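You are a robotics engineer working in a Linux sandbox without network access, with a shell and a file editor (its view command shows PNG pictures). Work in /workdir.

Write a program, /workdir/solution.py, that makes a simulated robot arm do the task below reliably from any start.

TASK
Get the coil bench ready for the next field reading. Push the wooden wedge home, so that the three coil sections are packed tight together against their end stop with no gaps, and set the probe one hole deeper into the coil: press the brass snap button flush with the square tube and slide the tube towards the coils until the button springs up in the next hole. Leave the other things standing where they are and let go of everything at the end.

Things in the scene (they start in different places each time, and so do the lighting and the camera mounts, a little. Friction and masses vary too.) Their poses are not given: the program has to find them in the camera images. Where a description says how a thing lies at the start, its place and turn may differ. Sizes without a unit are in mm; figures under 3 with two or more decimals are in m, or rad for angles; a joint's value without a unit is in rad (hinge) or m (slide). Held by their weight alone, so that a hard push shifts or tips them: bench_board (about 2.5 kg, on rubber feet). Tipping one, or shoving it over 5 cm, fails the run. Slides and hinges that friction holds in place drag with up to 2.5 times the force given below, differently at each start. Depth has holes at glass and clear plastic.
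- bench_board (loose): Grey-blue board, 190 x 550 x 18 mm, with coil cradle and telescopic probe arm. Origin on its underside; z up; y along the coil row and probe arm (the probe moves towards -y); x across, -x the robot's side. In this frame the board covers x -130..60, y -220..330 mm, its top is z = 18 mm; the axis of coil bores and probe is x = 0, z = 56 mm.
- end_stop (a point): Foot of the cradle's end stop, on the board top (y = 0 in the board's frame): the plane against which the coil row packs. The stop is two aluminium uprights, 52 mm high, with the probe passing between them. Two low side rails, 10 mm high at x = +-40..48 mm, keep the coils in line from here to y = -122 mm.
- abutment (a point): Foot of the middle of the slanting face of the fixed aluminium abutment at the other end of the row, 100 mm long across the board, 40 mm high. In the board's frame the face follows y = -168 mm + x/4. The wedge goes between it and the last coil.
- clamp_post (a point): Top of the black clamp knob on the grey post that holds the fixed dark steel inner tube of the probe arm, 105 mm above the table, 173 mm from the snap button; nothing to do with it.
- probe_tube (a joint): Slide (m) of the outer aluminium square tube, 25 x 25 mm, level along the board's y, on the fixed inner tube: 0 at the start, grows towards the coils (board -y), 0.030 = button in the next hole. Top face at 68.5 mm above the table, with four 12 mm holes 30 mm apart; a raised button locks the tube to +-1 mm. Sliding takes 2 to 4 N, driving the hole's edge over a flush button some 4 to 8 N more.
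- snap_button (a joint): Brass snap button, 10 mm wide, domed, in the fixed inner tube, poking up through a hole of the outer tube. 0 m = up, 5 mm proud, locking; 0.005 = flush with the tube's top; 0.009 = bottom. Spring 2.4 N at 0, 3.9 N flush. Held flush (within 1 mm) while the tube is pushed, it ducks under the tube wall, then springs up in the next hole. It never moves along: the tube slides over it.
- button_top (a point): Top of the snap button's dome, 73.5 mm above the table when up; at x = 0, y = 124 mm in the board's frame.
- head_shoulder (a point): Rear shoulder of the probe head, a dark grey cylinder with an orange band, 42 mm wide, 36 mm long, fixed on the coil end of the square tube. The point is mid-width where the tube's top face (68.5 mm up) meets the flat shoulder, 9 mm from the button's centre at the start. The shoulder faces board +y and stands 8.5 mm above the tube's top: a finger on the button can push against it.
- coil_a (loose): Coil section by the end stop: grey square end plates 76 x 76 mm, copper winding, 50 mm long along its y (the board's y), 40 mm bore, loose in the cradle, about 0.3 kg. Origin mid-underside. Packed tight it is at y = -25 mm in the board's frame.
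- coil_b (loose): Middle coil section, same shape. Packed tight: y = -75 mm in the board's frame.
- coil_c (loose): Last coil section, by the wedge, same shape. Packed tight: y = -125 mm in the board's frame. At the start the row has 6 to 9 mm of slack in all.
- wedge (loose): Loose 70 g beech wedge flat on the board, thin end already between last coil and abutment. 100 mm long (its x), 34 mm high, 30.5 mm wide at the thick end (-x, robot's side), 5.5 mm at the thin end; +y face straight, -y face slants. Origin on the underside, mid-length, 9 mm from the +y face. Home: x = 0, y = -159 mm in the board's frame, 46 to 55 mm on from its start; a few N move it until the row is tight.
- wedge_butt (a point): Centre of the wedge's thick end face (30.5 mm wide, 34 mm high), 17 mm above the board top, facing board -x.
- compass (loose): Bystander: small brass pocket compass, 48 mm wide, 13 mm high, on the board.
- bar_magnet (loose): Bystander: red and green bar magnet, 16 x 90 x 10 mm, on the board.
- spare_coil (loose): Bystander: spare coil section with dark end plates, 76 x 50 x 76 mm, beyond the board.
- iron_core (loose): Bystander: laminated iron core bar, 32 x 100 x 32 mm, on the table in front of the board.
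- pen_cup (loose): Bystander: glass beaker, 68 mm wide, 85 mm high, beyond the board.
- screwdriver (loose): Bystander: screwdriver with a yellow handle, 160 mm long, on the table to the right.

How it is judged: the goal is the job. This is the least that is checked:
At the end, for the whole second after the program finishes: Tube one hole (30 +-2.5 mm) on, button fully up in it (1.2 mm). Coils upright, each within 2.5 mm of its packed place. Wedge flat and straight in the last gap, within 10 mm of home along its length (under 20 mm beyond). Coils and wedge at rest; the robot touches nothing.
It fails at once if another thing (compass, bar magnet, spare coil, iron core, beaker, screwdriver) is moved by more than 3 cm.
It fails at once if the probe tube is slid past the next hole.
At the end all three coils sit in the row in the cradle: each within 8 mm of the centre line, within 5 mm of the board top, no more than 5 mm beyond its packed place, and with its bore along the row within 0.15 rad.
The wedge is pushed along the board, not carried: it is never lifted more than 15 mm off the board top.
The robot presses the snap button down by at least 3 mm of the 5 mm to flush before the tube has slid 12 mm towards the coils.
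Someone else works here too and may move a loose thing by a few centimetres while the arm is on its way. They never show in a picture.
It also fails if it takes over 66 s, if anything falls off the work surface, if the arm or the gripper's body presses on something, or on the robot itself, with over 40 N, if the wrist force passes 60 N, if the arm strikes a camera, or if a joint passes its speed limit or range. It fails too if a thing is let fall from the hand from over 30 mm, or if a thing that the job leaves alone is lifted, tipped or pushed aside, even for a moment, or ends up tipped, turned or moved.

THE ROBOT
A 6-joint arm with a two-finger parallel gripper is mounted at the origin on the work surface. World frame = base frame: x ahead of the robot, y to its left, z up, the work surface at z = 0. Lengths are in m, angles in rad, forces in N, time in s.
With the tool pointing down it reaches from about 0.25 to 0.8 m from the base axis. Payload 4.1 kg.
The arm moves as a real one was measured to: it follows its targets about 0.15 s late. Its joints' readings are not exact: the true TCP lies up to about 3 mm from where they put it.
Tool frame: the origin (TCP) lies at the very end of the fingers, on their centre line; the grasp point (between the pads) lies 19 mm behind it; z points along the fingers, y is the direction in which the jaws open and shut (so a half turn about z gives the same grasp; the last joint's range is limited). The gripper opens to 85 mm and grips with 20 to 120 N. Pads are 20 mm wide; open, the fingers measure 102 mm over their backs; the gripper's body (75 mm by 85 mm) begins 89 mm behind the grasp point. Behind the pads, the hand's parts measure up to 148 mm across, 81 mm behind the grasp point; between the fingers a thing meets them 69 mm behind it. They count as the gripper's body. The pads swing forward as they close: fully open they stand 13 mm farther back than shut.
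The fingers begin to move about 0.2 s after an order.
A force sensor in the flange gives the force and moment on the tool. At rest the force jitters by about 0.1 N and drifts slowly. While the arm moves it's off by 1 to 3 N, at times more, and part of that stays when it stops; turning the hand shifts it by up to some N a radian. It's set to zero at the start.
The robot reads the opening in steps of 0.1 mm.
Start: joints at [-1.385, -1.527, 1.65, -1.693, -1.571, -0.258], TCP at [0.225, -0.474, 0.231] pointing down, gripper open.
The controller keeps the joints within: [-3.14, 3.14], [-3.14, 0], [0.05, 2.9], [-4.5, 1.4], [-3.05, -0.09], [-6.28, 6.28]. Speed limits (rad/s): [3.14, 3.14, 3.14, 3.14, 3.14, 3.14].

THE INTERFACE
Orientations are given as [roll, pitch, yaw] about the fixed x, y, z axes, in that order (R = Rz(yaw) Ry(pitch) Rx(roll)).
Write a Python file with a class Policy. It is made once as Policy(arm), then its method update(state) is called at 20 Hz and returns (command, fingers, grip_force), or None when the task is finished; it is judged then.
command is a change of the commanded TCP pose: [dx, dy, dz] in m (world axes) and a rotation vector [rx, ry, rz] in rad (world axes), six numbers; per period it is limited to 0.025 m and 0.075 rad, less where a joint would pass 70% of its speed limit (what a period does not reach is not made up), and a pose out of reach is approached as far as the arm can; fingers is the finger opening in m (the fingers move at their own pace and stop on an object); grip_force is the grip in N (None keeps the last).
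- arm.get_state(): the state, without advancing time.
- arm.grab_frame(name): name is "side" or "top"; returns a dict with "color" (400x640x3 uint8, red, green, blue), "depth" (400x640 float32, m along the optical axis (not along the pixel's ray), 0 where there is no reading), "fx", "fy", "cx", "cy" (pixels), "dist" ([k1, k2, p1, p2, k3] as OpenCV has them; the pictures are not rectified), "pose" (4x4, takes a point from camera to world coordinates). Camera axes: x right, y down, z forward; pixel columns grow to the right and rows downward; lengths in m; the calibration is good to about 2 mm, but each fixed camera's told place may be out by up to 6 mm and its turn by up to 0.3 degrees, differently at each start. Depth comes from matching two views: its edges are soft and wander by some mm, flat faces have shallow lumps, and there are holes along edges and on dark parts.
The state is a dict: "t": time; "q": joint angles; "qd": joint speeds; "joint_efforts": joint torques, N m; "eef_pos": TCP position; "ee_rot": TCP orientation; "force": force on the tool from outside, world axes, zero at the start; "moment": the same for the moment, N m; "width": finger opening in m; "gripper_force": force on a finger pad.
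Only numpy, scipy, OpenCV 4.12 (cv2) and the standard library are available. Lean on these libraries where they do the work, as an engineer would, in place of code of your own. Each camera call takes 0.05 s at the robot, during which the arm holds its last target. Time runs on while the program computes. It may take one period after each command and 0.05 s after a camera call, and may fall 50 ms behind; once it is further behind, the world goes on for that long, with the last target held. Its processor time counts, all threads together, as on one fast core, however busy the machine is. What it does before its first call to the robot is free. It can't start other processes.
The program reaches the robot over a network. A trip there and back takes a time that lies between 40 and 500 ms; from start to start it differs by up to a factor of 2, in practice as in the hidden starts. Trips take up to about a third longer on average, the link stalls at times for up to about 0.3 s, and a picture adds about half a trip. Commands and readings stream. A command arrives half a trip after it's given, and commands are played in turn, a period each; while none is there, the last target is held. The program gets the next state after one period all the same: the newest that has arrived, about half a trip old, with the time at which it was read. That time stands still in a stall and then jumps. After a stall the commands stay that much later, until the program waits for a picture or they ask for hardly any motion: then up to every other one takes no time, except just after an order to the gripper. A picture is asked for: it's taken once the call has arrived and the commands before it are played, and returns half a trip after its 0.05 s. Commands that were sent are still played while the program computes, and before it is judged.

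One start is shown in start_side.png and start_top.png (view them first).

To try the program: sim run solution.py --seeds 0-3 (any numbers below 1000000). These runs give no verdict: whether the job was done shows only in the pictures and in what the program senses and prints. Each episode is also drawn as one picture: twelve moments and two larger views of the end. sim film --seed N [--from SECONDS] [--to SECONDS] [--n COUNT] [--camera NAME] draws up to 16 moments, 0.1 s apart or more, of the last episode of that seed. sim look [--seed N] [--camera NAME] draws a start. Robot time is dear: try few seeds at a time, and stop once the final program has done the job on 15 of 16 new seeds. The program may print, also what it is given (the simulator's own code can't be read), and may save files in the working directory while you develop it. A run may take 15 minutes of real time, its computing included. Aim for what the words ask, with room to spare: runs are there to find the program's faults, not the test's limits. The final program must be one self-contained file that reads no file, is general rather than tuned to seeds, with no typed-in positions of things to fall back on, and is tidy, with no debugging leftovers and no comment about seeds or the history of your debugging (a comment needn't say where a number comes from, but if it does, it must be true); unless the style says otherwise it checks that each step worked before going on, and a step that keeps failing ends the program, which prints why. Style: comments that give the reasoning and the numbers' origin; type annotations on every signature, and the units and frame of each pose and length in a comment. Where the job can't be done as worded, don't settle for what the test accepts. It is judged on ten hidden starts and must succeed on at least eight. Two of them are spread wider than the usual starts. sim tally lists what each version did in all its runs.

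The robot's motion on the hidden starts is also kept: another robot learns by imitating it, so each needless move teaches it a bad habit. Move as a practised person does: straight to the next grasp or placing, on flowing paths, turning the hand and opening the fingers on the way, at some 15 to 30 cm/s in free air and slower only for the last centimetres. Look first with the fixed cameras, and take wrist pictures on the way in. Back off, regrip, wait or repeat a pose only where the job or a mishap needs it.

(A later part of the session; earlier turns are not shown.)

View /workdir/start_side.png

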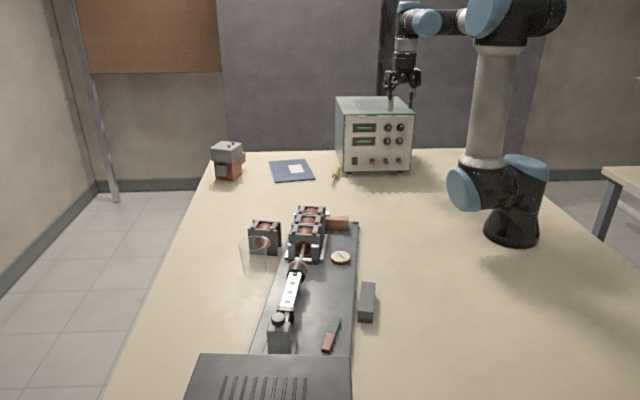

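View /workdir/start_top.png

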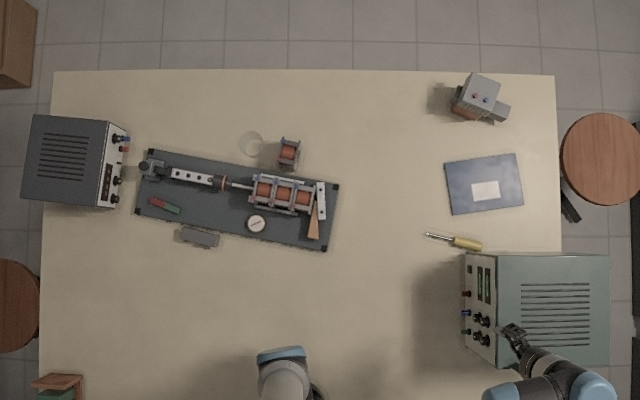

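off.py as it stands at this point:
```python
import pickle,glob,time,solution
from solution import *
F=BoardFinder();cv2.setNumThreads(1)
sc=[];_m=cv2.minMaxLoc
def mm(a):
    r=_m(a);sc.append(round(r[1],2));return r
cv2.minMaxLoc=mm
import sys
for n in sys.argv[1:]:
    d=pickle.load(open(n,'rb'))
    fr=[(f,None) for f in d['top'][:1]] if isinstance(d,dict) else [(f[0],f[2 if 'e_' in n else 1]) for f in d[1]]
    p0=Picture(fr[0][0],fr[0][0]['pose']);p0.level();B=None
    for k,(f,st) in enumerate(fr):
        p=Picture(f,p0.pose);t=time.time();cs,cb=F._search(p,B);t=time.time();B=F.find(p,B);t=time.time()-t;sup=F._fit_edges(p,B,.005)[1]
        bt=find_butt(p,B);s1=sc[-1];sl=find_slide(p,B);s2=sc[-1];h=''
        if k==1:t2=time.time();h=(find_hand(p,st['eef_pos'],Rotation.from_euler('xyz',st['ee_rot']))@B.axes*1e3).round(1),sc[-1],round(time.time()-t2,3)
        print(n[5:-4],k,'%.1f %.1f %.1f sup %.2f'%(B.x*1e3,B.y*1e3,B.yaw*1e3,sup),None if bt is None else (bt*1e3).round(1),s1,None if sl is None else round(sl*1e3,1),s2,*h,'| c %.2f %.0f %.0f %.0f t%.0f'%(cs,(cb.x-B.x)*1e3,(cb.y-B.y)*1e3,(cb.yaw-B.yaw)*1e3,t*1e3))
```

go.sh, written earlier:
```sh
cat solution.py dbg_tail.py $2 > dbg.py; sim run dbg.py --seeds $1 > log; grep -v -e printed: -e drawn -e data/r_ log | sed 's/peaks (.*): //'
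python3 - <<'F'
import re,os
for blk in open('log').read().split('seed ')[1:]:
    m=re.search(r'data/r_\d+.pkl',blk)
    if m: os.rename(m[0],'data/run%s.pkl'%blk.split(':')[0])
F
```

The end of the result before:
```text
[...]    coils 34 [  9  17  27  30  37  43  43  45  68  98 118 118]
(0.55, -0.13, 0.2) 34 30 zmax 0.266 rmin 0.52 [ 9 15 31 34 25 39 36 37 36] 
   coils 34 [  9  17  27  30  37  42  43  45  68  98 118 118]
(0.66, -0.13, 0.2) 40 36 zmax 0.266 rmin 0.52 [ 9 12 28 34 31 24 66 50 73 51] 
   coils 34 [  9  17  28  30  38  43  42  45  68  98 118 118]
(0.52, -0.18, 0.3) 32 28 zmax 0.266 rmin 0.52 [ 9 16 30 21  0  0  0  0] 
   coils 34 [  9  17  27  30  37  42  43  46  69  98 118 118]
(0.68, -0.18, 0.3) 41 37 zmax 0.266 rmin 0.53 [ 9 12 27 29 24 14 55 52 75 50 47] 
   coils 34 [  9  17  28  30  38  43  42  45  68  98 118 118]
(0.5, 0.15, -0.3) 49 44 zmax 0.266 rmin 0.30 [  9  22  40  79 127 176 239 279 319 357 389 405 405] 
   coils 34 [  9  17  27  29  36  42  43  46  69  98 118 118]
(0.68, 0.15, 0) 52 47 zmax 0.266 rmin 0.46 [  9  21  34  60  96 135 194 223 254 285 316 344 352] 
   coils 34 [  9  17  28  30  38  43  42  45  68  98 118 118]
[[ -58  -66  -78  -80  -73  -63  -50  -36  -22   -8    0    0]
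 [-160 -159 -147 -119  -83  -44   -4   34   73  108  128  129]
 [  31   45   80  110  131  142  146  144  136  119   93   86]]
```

```bash
cd /workdir; sed -n 1,470p solution.py; awk 'length>100' solution.py; sh go.sh 100-105; python3 off.py data/run10?.pkl | cut -d'|' -f1
```

```text
"""Coil bench: push the wedge home, then set the probe one hole deeper.

Both jobs are done with the shut fingertips. The top camera finds the board, the
wedge and the tube, and is registered to the arm by a look at the hand. The wrist
force tells when each push is complete, and a picture then confirms it.

Units are m, rad, N and s. Frames:
  world  the robot's base frame.
  board  origin on the board's underside below the end stop, y along the probe arm,
         x away from the robot, z up (so board z = world z).
  tool   origin at the fingertips (TCP), z along the fingers, y along the jaws' travel.
"""
from __future__ import annotations

from collections.abc import Generator, Sequence
from dataclasses import dataclass
from operator import itemgetter
from typing import Any

import cv2
import numpy as np
from numpy.typing import ArrayLike
from scipy.interpolate import BPoly, make_interp_spline
from scipy.ndimage import gaussian_filter1d, maximum_filter1d
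from scipy.optimize import least_squares
from scipy.spatial.transform import Rotation, Slerp

MM = 0.001  # m
PERIOD = 0.05  # s, one command
X, Y, Z = np.eye(3)

# ---- The bench, from the task's description (m, board frame) ----
WEDGE_TOP = 52 * MM  # z: 34 mm wedge on the 18 mm board
BUTT_HOME = -50 * MM  # x of the wedge's thick end when the row is tight
BUTT_WIDTH = 30.5 * MM
WEDGE_SLOPE = 0.25  # dy/dx of the abutment and of the wedge's slanting face
TUBE_TOP = 68.5 * MM  # z
TUBE_WIDTH = 25 * MM
BUTTON_Y = 124 * MM
BUTTON_PROUD = 5 * MM
SHOULDER_Y = 115 * MM  # the probe head's shoulder before the tube has slid
HOLE_PITCH = 30 * MM
HOLE_RADIUS = 6 * MM
# Rough relief for the coarse search: (x0, x1, y0, y1, top z) of the board, the probe
# arm, the clamp post, the abutment and the coil row.
RELIEF = MM * np.array([(-130, 60, -220, 330, 18), (-12, 12, 80, 290, 68),
                        (-20, 20, 270, 315, 95), (-50, 50, -190, -150, 58),
                        (-38, 38, -154, 0, 94)])

# ---- The robot ----
PAD_HALF = 10 * MM  # half a pad's width, along tool x
GRIP = 100.0  # N, so that the shut fingers act as one stiff peg
STIFFNESS = 15e3  # N/m, measured by pressing the fingertips on the tube
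TRAVEL_SPEED = 0.28  # m/s in free air
TURN_SPEED = 1.2  # rad/s, under the interface's limit of 1.5
RAMP_TIME = 0.35  # s to get up to speed, and again to stop
BUMP = 25.0  # N: a free move that meets this has hit something
TRIES = 3

# ---- The pushes (m, board frame, unless stated) ----
# TCP height behind the wedge: the leaning tips touch the middle of its end face, and
# their low corner clears the board by 8 mm.
PUSH_Z = 31 * MM
# The push ends here in y: 4 mm off the middle of the end face, clear of the abutment.
PUSH_END_Y = -161 * MM
# dy/dx of the push. It is a little steeper than the abutment, so the tips' friction
# helps to carry the coils along. Packing then takes 3 to 7 N; pushing straight took
# up to 10 N, close to the 11 to 17 N at which the board itself was seen to slide.
PUSH_SLOPE = 0.3
# TCP on the button. The pads' edge must land in the 9 mm between the shoulder and the
# button's crown, so it aims at the middle of that gap.
PRESS_Y = (SHOULDER_Y + BUTTON_Y) / 2 + PAD_HALF
HOVER_Z = 86 * MM  # 9 mm above the probe head
# N on the tube while it slides: three times the button's spring. The surplus also
# holds the board down.
PRESS_FORCE = 12.0
CREEP = 0.005  # m/s into a hard stop: with 0.25 s of lag that overshoots by about 1 mm

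Motion = Generator[None, None, None]  # sets a new target, then yields for one period


class StepFailed(Exception):
    """A step cannot be completed; the message says why."""


# --------------------------------------------------------------------------- vision
@dataclass(frozen=True)
class Board:
    """The board's pose in the world frame: x and y in m, yaw in rad."""

    x: float
    y: float
    yaw: float

    @property
    def axes(self) -> np.ndarray:
        """3x3 rotation from board axes to world axes."""
        return Rotation.from_euler("z", self.yaw).as_matrix()

    def to_world(self, points: ArrayLike) -> np.ndarray:
        """Points (m) from the board frame to the world frame."""
        return np.asarray(points) @ self.axes.T + (self.x, self.y, 0.0)

    def from_world(self, points: ArrayLike) -> np.ndarray:
        """Points (m) from the world frame to the board frame."""
        return (np.asarray(points) - (self.x, self.y, 0.0)) @ self.axes


class Picture:
    """A frame of the top camera. `pose` (4x4, m) takes camera to world coordinates."""

    def __init__(self, frame: dict[str, Any], pose: np.ndarray) -> None:
        self.color = frame["color"].astype(np.float32)
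        self.grey = cv2.cvtColor(self.color, cv2.COLOR_RGB2GRAY)
        self.depth = frame["depth"]
        self.matrix = np.array([[frame["fx"], 0.0, frame["cx"]],
                                [0.0, frame["fy"], frame["cy"]], [0.0, 0.0, 1.0]])
        self.dist = np.asarray(frame["dist"], float)
        self.pose = np.array(pose, float)

    def cloud(self, step: int) -> np.ndarray:
        """Every step-th depth reading as a point (N x 3, m, world frame)."""
        rows, cols = step * np.array(np.nonzero(self.depth[::step, ::step] > 0))
        pixels = np.c_[cols, rows].astype(float)[:, None]
        rays = cv2.undistortPoints(pixels, self.matrix, self.dist)[:, 0]
        points = np.c_[rays, np.ones(len(rays))] * self.depth[rows, cols, None]
        return points @ self.pose[:3, :3].T + self.pose[:3, 3]

    def to_camera(self, points: np.ndarray) -> np.ndarray:
        """Points (m) from the world frame to the camera frame."""
        return (points - self.pose[:3, 3]) @ self.pose[:3, :3]

    def sample(self, image: np.ndarray, points: np.ndarray,
               method: int = cv2.INTER_CUBIC) -> np.ndarray:
        """Values of `image` at a grid of points (rows x cols x 3, m, world frame)."""
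        pixels, _ = cv2.projectPoints(self.to_camera(points).reshape(-1, 3), np.zeros(3),
                                      np.zeros(3), self.matrix, self.dist)
        pixels = pixels.reshape(*points.shape[:2], 2).astype(np.float32)
        return cv2.remap(image, pixels, None, method)

    def sees(self, points: np.ndarray) -> np.ndarray:
        """Mask of the grid's points (m, world frame) that have nothing in front."""
        depth = self.sample(self.depth, points, cv2.INTER_NEAREST)
        # 25 mm is well above the depth's lumps and bias; a hole hides nothing.
        return (depth == 0) | (depth > self.to_camera(points)[..., 2] - 25 * MM)

    def level(self) -> None:
        """Turn the told pose so that the table comes out level.

        A tilt error of 0.3 degrees shifts everything by 6 mm from 1.2 m up.
        """
        points = self.cloud(4)
        points = points[np.abs(points[:, 2]) < 20 * MM]
        terms = np.c_[points[:, :2], np.ones(len(points))]
        table = np.ones(len(points), bool)
        for band in (10 * MM, 6 * MM, 5 * MM, 5 * MM):  # narrowing sheds the board
            plane = np.linalg.lstsq(terms[table], points[table, 2], rcond=None)[0]
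            table = np.abs(terms @ plane - points[:, 2]) < band
        turn = Rotation.from_rotvec([-plane[1], plane[0], 0.0])
        self.pose[:3, :3] = turn.as_matrix() @ self.pose[:3, :3]


def plane_grid(xs: np.ndarray, ys: np.ndarray, z: float) -> np.ndarray:
    """A level grid of points (m, in the arguments' frame): rows are x, columns y."""
    x, y = np.meshgrid(xs, ys, indexing="ij")
    return np.dstack([x, y, np.full_like(x, z)])


def best_match(image: np.ndarray, template: np.ndarray,
               method: int = cv2.TM_CCORR) -> tuple[float, np.ndarray]:
    """The best correlation, and the (row, column) of the template's corner there."""
    scores = cv2.matchTemplate(image.astype(np.float32), template.astype(np.float32), method)
    _, score, _, (col, row) = cv2.minMaxLoc(scores)
    return score, np.array([row, col])


class BoardFinder:
    """Finds the board: roughly by its relief in depth, then by its edges in colour."""

    CELL = 8 * MM  # of the height map: about as much as depth edges wander
    CORNER = np.array([0.0, -0.8])  # m, world x and y of the height map's first cell
    SHAPE = (140, 200)  # cells: the table in front of the robot
    HALF = 48  # cells from a template's middle to its rim: holds the turned board

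    def __init__(self) -> None:
        span = np.arange(-self.HALF, self.HALF + 1) * self.CELL
        cells = plane_grid(span, span, 0.0)
        # The board's -x side faces the robot, so 45 degrees either way covers it.
        self.templates = [(yaw, self._template(Board(0.0, 0.0, yaw).from_world(cells)))
                          for yaw in np.linspace(-0.8, 0.8, 41)]
        # Edges as (from, to, direction from dark to light), mm in the board frame: the
        # board's four sides, short of the corners and the abutment; then the near rail
        # and the tube's sides, which outvote a side that is blurred by its own shadow.
        sides = [((-130, -200, 18), (-130, 310, 18), -X), ((60, -140, 18), (60, 310, 18), X),
                 ((-110, -220, 18), (40, -220, 18), -Y), ((-110, 330, 18), (40, 330, 18), Y),
                 ((-48, -115, 28), (-48, -10, 28), X),
                 ((-12.5, 122, 68.5), (-12.5, 195, 68.5), X),
                 ((12.5, 122, 68.5), (12.5, 195, 68.5), -X)]
        self.stations = MM * np.vstack([np.linspace(a, b, 30) for a, b, _ in sides])
        self.normals = np.repeat([normal for _, _, normal in sides], 30, axis=0)

    @staticmethod
    def _template(cells: np.ndarray) -> np.ndarray:
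        """Two-channel template of the relief T at `cells` (m, board frame).

        Against channels (height H, seen) it sums 2HT - T^2 over the seen cells: by how
        much the relief explains them better than a bare table does. So cells hidden by
        the arm count neither way. A perfect, unhidden match scores 1.
        """
        x, y = cells[..., 0], cells[..., 1]
        height = np.zeros(x.shape, np.float32)
        for x0, x1, y0, y1, top in RELIEF:
            height[(x > x0) & (x < x1) & (y > y0) & (y < y1)] = top
        height = cv2.GaussianBlur(height, (3, 3), 0.7)  # as soft as the depth's edges
        return np.dstack([2 * height, -height**2]) / np.sum(height**2)

    def find(self, picture: Picture, last: Board | None = None) -> Board | None:
        """The board's pose, or None if unclear. `last` is where it was last seen."""
        score, rough = self._search(picture, last)
        if score < 0.25:  # half hidden by the arm, the real board still scores about 0.5
            return None
        for reach in (16 * MM, 9 * MM):
            rough, _ = self._fit_edges(picture, rough, reach)
        guesses = [rough, last] if last else [rough]
        board, support = max((self._fit_edges(picture, guess, 5 * MM) for guess in guesses),
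                             key=itemgetter(1))
        return board if support > 0.25 else None

    def _search(self, picture: Picture, last: Board | None) -> tuple[float, Board]:
        """The best match of the relief and its pose, good to about a cell."""
        points = picture.cloud(2)
        cell = np.round((points[:, :2] - self.CORNER) / self.CELL).astype(int)
        # The bench is 105 mm high at most: the arm and the instruments are left out.
        keep = ((cell >= 0).all(1) & (cell < self.SHAPE).all(1)
                & (points[:, 2] > -20 * MM) & (points[:, 2] < 115 * MM))
        heights = np.zeros((*self.SHAPE, 2), np.float32)
        heights[tuple(cell[keep].T)] = np.c_[points[keep, 2], np.ones(keep.sum())]
        found = []
        for yaw, template in self.templates:
            if last and abs(yaw - last.yaw) > 0.3:  # more than a nudge would turn it
                continue
            score, corner = best_match(heights, template)
            x, y = self.CORNER + (corner + self.HALF) * self.CELL
            found.append((score, x, y, yaw))
        score, *pose = max(found)
        return score, Board(*pose)

    def _fit_edges(self, picture: Picture, board: Board, reach: float) -> tuple[Board, float]:
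        """Fit to the dark-to-light steps within `reach` (m) of the expected edges.

        Returns the pose and the share of all stations that agree with it to 2.5 mm.
        """
        offsets = np.arange(-reach, reach + 1e-6, 0.5 * MM)
        lines = board.to_world(self.stations[:, None] + offsets[:, None] * self.normals[:, None])
        # Red sets the blue-grey board off best against the beige table, and on a log
        # scale an edge is as strong in shadow as in full light.
        red = np.log(np.maximum(picture.sample(picture.color, lines)[..., 0], 1.0))
        rise = gaussian_filter1d(red, 2.5, order=1, axis=1)
        # The first strong step from inside counts: a later one is the shadow's edge.
        strong = rise >= 0.55 * rise.max(1, keepdims=True)
        first = (strong & (rise == maximum_filter1d(rise, 5, axis=1))).argmax(1)
        seen = picture.sees(lines).all(1)
        if seen.sum() < 3:
            return board, 0.0
        edges = lines[np.arange(len(lines)), first]

        def misfit(pose: np.ndarray) -> np.ndarray:
            gaps = Board(*pose).from_world(edges) - self.stations
            return np.sum(gaps * self.normals, axis=1)[seen]

        fit = least_squares(misfit, [board.x, board.y, board.yaw], loss="cauchy",
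                            f_scale=reach / 3)
        return Board(*fit.x), np.sum(np.abs(fit.fun) < 2.5 * MM) / len(lines)


def find_butt(picture: Picture, board: Board) -> np.ndarray | None:
    """Middle of the wedge's thick end (x, y in m, board frame), or None.

    Good to about 1 mm, or 3 mm where the camera also sees the end face, brightly lit.
    """
    grid = plane_grid(MM * np.arange(-165, 0), MM * np.arange(-230, -115), WEDGE_TOP)
    red, green, blue = np.moveaxis(picture.sample(picture.color, board.to_world(grid)), -1, 0)
    # Measured redness: table and board under 0.05, beech 0.08 to 0.13. Copper is redder
    # still, but has only half as much yellow for its red.
    redness = (red - green) / np.maximum(red + green, 1.0)
    beech = np.clip((redness - 0.055) / 0.03, 0.0, 1.0) * (green - blue > 0.6 * (red - green))
    # Hue bleeds a few pixels on to the dark board; weighting by brightness trims that.
    beech *= np.minimum(red / np.percentile(red, 90), 1.0)
    # The thick end's last 22 mm, which stay in view even when the wedge is home.
    shape = plane_grid(MM * np.arange(-8, 23), MM * np.arange(-22, 23), 0.0)
    x, y = shape[..., 0], shape[..., 1]
    outline = (x >= 0) & (y < BUTT_WIDTH / 2) & (y > WEDGE_SLOPE * x - BUTT_WIDTH / 2)
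    # The score is the share of wood inside the outline less the share around it.
    score, cell = best_match(beech, outline / outline.sum() - ~outline / (~outline).sum())
    if score < 0.15:
        return None
    butt = (grid[tuple(cell)] - shape[0, 0])[:2]
    # The step in brightness places the end more sharply than hue can.
    xs = butt[0] + MM * np.arange(-6.0, 6.1, 0.25)
    strip = board.to_world(plane_grid(xs, butt[1] + MM * np.arange(-12, 13), WEDGE_TOP))
    profile = picture.sample(picture.color, strip)[..., 0].mean(1)
    return np.array([xs[gaussian_filter1d(profile, 4, order=1).argmax()], butt[1]])


def find_slide(picture: Picture, board: Board) -> float | None:
    """How far the tube has slid towards the coils (m along board -y), or None."""
    grid = plane_grid(MM * np.arange(-20, 21), MM * np.arange(50, 252, 0.5), TUBE_TOP)
    image = picture.sample(picture.grey, board.to_world(grid))
    # A bright strip with four darker holes. Its two ends tell one hole from the next:
    # in the pictures it runs from the shoulder to a dark cap 115 mm behind that.
    shape = plane_grid(MM * np.arange(-16, 17), MM * np.arange(100, 242, 0.5), TUBE_TOP)
    x, y = shape[..., 0], shape[..., 1]
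    bright = (np.abs(x) < TUBE_WIDTH / 2) & (y > SHOULDER_Y) & (y < SHOULDER_Y + 115 * MM)
    for hole in range(4):
        bright &= np.hypot(x, y - BUTTON_Y - hole * HOLE_PITCH) > HOLE_RADIUS
    score, cell = best_match(np.log(np.maximum(image, 0.0) + 20.0), bright,
                             cv2.TM_CCOEFF_NORMED)
    return shape[0, 0, 1] - grid[tuple(cell)][1] if score > 0.45 else None


def find_hand(picture: Picture, tcp: np.ndarray, attitude: Rotation) -> np.ndarray | None:
    """Where the camera sees the shut hand, less where the arm reports it, or None.

    `tcp` and the result are in m, world frame; `attitude` turns tool to world. The
    marks are the fingers' two outer links, which stand out black against the table.
    """
    # One link's corners (tool frame), fitted to pictures of the shut hand: a 20 mm thick
    # bar with ends of 8.3 mm radius about two pins.
    arc = np.linspace(0.0, 2 * np.pi, 16, endpoint=False)
    link = MM * np.array([(x, y + 8.3 * np.cos(a), z + 8.3 * np.sin(a)) for x in (-10, 10)
                          for y, z in ((52.2, -123.5), (30.0, -92.6)) for a in arc])
    cell, margin = 0.5 * MM, 32  # the search covers +-16 mm
    middle = tcp + attitude.apply(-110 * MM * Z)
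    grid = plane_grid(middle[0] + cell * np.arange(-130, 131),
                      middle[1] + cell * np.arange(-180, 181), middle[2])
    inner = grid[margin:-margin, margin:-margin]
    # Draw the links as the camera would see them on the grid's plane.
    eye = picture.pose[:3, 3]
    outline = np.zeros(inner.shape[:2], np.uint8)
    for side in (-1, 1):
        rays = tcp + attitude.apply(link * (1, side, 1)) - eye
        on_plane = eye + rays * (middle[2] - eye[2]) / rays[:, 2:]
        corners = np.round((on_plane - inner[0, 0])[:, [1, 0]] / cell).astype(np.int32)
        cv2.fillConvexPoly(outline, cv2.convexHull(corners), 1)
    # Compare in a 5 mm band about them, outside the gripper's equally dark body.
    band = cv2.dilate(outline, np.ones((21, 21), np.uint8)) > 0
    band &= np.abs((inner - middle) @ attitude.apply(Y)) > 46 * MM
    inside, outside = band & (outline > 0), band & (outline == 0)
    weights = (inside.astype(np.float32) - outside) / np.float32(band.sum())
    # Darkness runs from +1 (under 35% of the table's brightness) to -1 (over 75%).
    grey = picture.sample(picture.grey, grid[::2, ::2])
    grey = cv2.pyrUp(grey)[:-1, :-1]  # the pixels are over 2 mm wide: nothing is lost
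    dark = np.clip((0.55 - grey / np.percentile(grey, 80)) / 0.2, -1.0, 1.0)
    score, corner = best_match(dark, weights)
    return np.r_[cell * (corner - margin), 0.0] if score > 0.45 else None


# --------------------------------------------------------------------------- the job
class Policy:
    """Runs the job as a generator that moves a TCP target, one period per yield."""

    def __init__(self, arm: Any) -> None:
        cv2.setNumThreads(1)  # all threads' time is charged, so more gain nothing
        self.finder = BoardFinder()  # built before the first robot call, which is free
        self.arm = arm
        self.state = arm.get_state()
        self.target = np.array(self.state["eef_pos"], float)  # m, world frame
        self.attitude = Rotation.from_euler("xyz", self.state["ee_rot"])  # tool to world
        self.opening = min(float(self.state["width"]), 85 * MM)  # m
        self.forces = [np.array(self.state["force"])]  # N, world axes, one a period
        self.tare = np.zeros(3)  # N, world axes
        frame = arm.grab_frame("top")
        self.picture = Picture(frame, frame["pose"])
        self.picture.level()
        self.board = self.finder.find(self.picture)
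        self.job = self._job()

    def update(self, state: dict[str, Any]) -> tuple[np.ndarray, float, float] | None:
        """One period: the target's change (m, rad, world axes), opening (m), grip (N)."""
        self.state = state
        self.forces.append(np.array(state["force"]))
        target, attitude = self.target, self.attitude
        try:
            next(self.job)
        except StopIteration:
            return None
        except StepFailed as failure:
            print(f"Stopped: {failure}.")
            return None
        turn = (self.attitude * attitude.inv()).as_rotvec()
        return np.r_[self.target - target, turn], self.opening, GRIP

    def _job(self) -> Motion:
        """The wedge comes first: it is nearer, and it lines the bores up for the probe."""
        if self.board is None:
            self._look()
        yield from self._pack_coils()
        yield from self._set_probe()
        print("Done: the wedge is home and the probe is locked one hole deeper.")

    # ---- sensing
    def _tip(self) -> np.ndarray:
        """The measured TCP (m, board frame)."""
        return self.board.from_world(self.state["eef_pos"])

    def _aim(self) -> np.ndarray:
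        """The commanded TCP (m, board frame)."""
        return self.board.from_world(self.target)

    def _force(self) -> np.ndarray:
        """The force on the tool since the last tare (N, board axes)."""
        return (self.forces[-1] - self.tare) @ self.board.axes

    def _zero_force(self) -> None:
        """Tare just before a contact: travel and turning shift the sensor by some N."""
        self.tare = np.median(self.forces[-5:], axis=0)

    def _look(self) -> None:
        """Take a new picture and find the board in it: it may have been moved."""
        for _ in range(TRIES):
            frame = self.arm.grab_frame("top")
            self.state = self.arm.get_state()  # as old as the picture
            self.picture = Picture(frame, self.picture.pose)
            board = self.finder.find(self.picture, self.board)
            if board is not None:
                self.board = board
                return
        raise StepFailed("the top camera cannot find the board")

    def _register_camera(self) -> None:
        """Shift the camera's pose so that it sees the hand where the arm reports it.

        The two disagree by up to 9 mm, and the button leaves only +-4.5 mm.
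        """
        offset = find_hand(self.picture, np.array(self.state["eef_pos"]),
                           Rotation.from_euler("xyz", self.state["ee_rot"]))
        if offset is None:
            print("The hand does not stand out in the picture; relying on touch instead.")
        else:
            self._shift_camera(-offset)

    def _shift_camera(self, shift: np.ndarray) -> None:
        """Correct the camera's place, and so the board's, by `shift` (m, world frame)."""
        self.picture.pose[:3, 3] += shift
        self.board = Board(self.board.x + shift[0], self.board.y + shift[1], self.board.yaw)

    def _butt(self) -> np.ndarray:
        """The wedge's thick end in the latest picture (x, y in m, board frame)."""
        for _ in range(TRIES):
            butt = find_butt(self.picture, self.board)
            if butt is not None:
                return butt
            self._look()
        raise StepFailed("the top camera cannot find the wedge")

    def _slide(self) -> float:
        """The tube's slide in the latest picture (m along board -y)."""
        for _ in range(TRIES):
            slide = find_slide(self.picture, self.board)
            if slide is not None:
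                return slide
            self._look()
        raise StepFailed("the top camera cannot find the probe tube")

    # ---- moving
    def _move(self, points: Sequence[ArrayLike], attitude: Rotation | None = None,
              speed: float = TRAVEL_SPEED, exit_speed: float = 0.0) -> Motion:
        """Follow the Bezier curve from the target over `points` (m, board frame).

        The hand turns to `attitude` (tool to world) on the way. `speed` (m/s) is the
seed 100: ran (15.85 s, 0.42 s of it while the program computed)
  {'wrist_N': 19.36, 'joint_speed': 0.41}
    Done: the wedge is home and the probe is locked one hole deeper.
seed 101: ran (16.15 s, 0.42 s of it while the program computed)
  {'wrist_N': 19.9, 'joint_speed': 0.39}
    Done: the wedge is home and the probe is locked one hole deeper.
seed 102: ran (15.25 s, 0.41 s of it while the program computed)
  {'wrist_N': 18.17, 'joint_speed': 0.37}
    Done: the wedge is home and the probe is locked one hole deeper.
seed 103: ran (16.14 s, 0.43 s of it while the program computed)
  {'wrist_N': 19.93, 'joint_speed': 0.37}
    Done: the wedge is home and the probe is locked one hole deeper.
seed 104: ran (15.51 s, 0.35 s of it while the program computed)
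  {'wrist_N': 17.23, 'joint_speed': 0.36}
    Done: the wedge is home and the probe is locked one hole deeper.
seed 105: ran (15.63 s, 0.37 s of it while the program computed)
  {'wrist_N': 21.04, 'joint_speed': 0.37}
    Done: the wedge is home and the probe is locked one hole deeper.
6 run
run100 0 564.5 127.3 23.0 sup 0.79 [-103. -175.] 0.71 -1.0 0.81 
run100 1 564.7 127.5 23.4 sup 0.83 [-103.5 -175. ] 0.72 -1.0 0.79 [-0.2 -6.5  0. ] 0.82 0.008 
run100 2 564.2 127.6 21.3 sup 0.77 [ -49. -164.] 0.71 -1.0 0.81 
run100 3 564.5 127.7 25.5 sup 0.52 [ -50.5 -164. ] 0.76 None 0.33 
run100 4 564.7 127.4 24.1 sup 0.80 [ -50. -164.] 0.62 30.5 0.79 
run101 0 513.1 -2.5 32.1 sup 0.92 [ -98.5 -177. ] 0.72 3.0 0.81 
run101 1 513.1 -2.6 32.4 sup 0.90 [ -98.5 -177. ] 0.72 3.0 0.81 [-1.4  2.   0. ] 0.89 0.008 
run101 2 512.8 -2.4 30.1 sup 0.86 [ -48.2 -168. ] 0.66 3.0 0.82 
run101 3 513.1 -3.6 35.1 sup 0.43 [ -49. -167.] 0.67 None 0.35 
run101 4 513.5 -3.5 33.8 sup 0.80 [ -49.5 -167. ] 0.67 33.5 0.84 
run102 0 639.0 -76.8 -19.3 sup 0.93 [ -98.8 -176. ] 0.68 0.5 0.88 
run102 1 639.0 -76.8 -18.9 sup 0.93 [ -99. -176.] 0.69 0.5 0.88 [3.5 0.1 0. ] 0.84 0.007 
run102 2 639.1 -76.8 -19.2 sup 0.87 [ -48.7 -166. ] 0.63 0.5 0.88 
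run102 3 639.0 -77.1 -17.5 sup 0.41 [ -49.2 -166. ] 0.63 None 0.13 
run102 4 639.1 -76.9 -18.9 sup 0.88 [ -49. -166.] 0.64 32.0 0.88 
run103 0 608.7 -41.1 -8.4 sup 0.66 [-104.8 -175. ] 0.57 1.5 0.72 
run103 1 608.5 -41.5 -9.3 sup 0.65 [-104.5 -175. ] 0.58 1.0 0.72 [-1.   4.5  0. ] 0.91 0.007 
run103 2 609.3 -42.9 -11.5 sup 0.63 [ -49.5 -164. ] 0.52 -0.5 0.71 
run103 3 609.7 -41.2 -8.7 sup 0.48 [ -51. -165.] 0.6 None 0.12 
run103 4 609.2 -40.7 -9.0 sup 0.63 [ -49.5 -167. ] 0.47 33.0 0.75 
run104 0 659.5 56.3 188.3 sup 0.90 [ -96.2 -176. ] 0.7 2.0 0.84 
run104 1 659.4 56.2 188.4 sup 0.88 [ -96.2 -176. ] 0.73 2.0 0.84 [-0.6  2.2  0. ] 0.88 0.006 
run104 2 659.4 56.1 186.7 sup 0.79 [ -49. -166.] 0.68 2.0 0.84 
run104 3 659.5 56.4 192.6 sup 0.44 [ -50.2 -167. ] 0.68 None 0.1 
run104 4 659.8 56.5 190.5 sup 0.85 [ -50.2 -167. ] 0.68 33.5 0.83 
run105 0 568.2 1.8 194.6 sup 0.79 [ -97. -175.] 0.7 1.5 0.87 
run105 1 568.3 1.7 192.9 sup 0.84 [ -97. -174.] 0.72 1.0 0.84 [4.8 3.6 0. ] 0.87 0.006 
run105 2 568.7 1.2 196.4 sup 0.79 [ -49.2 -165. ] 0.54 0.5 0.87 
run105 3 568.4 1.2 195.5 sup 0.44 [ -48.8 -166. ] 0.51 None 0.15 
run105 4 568.7 1.3 193.8 sup 0.80 [ -48.8 -166. ] 0.53 32.0 0.84
```

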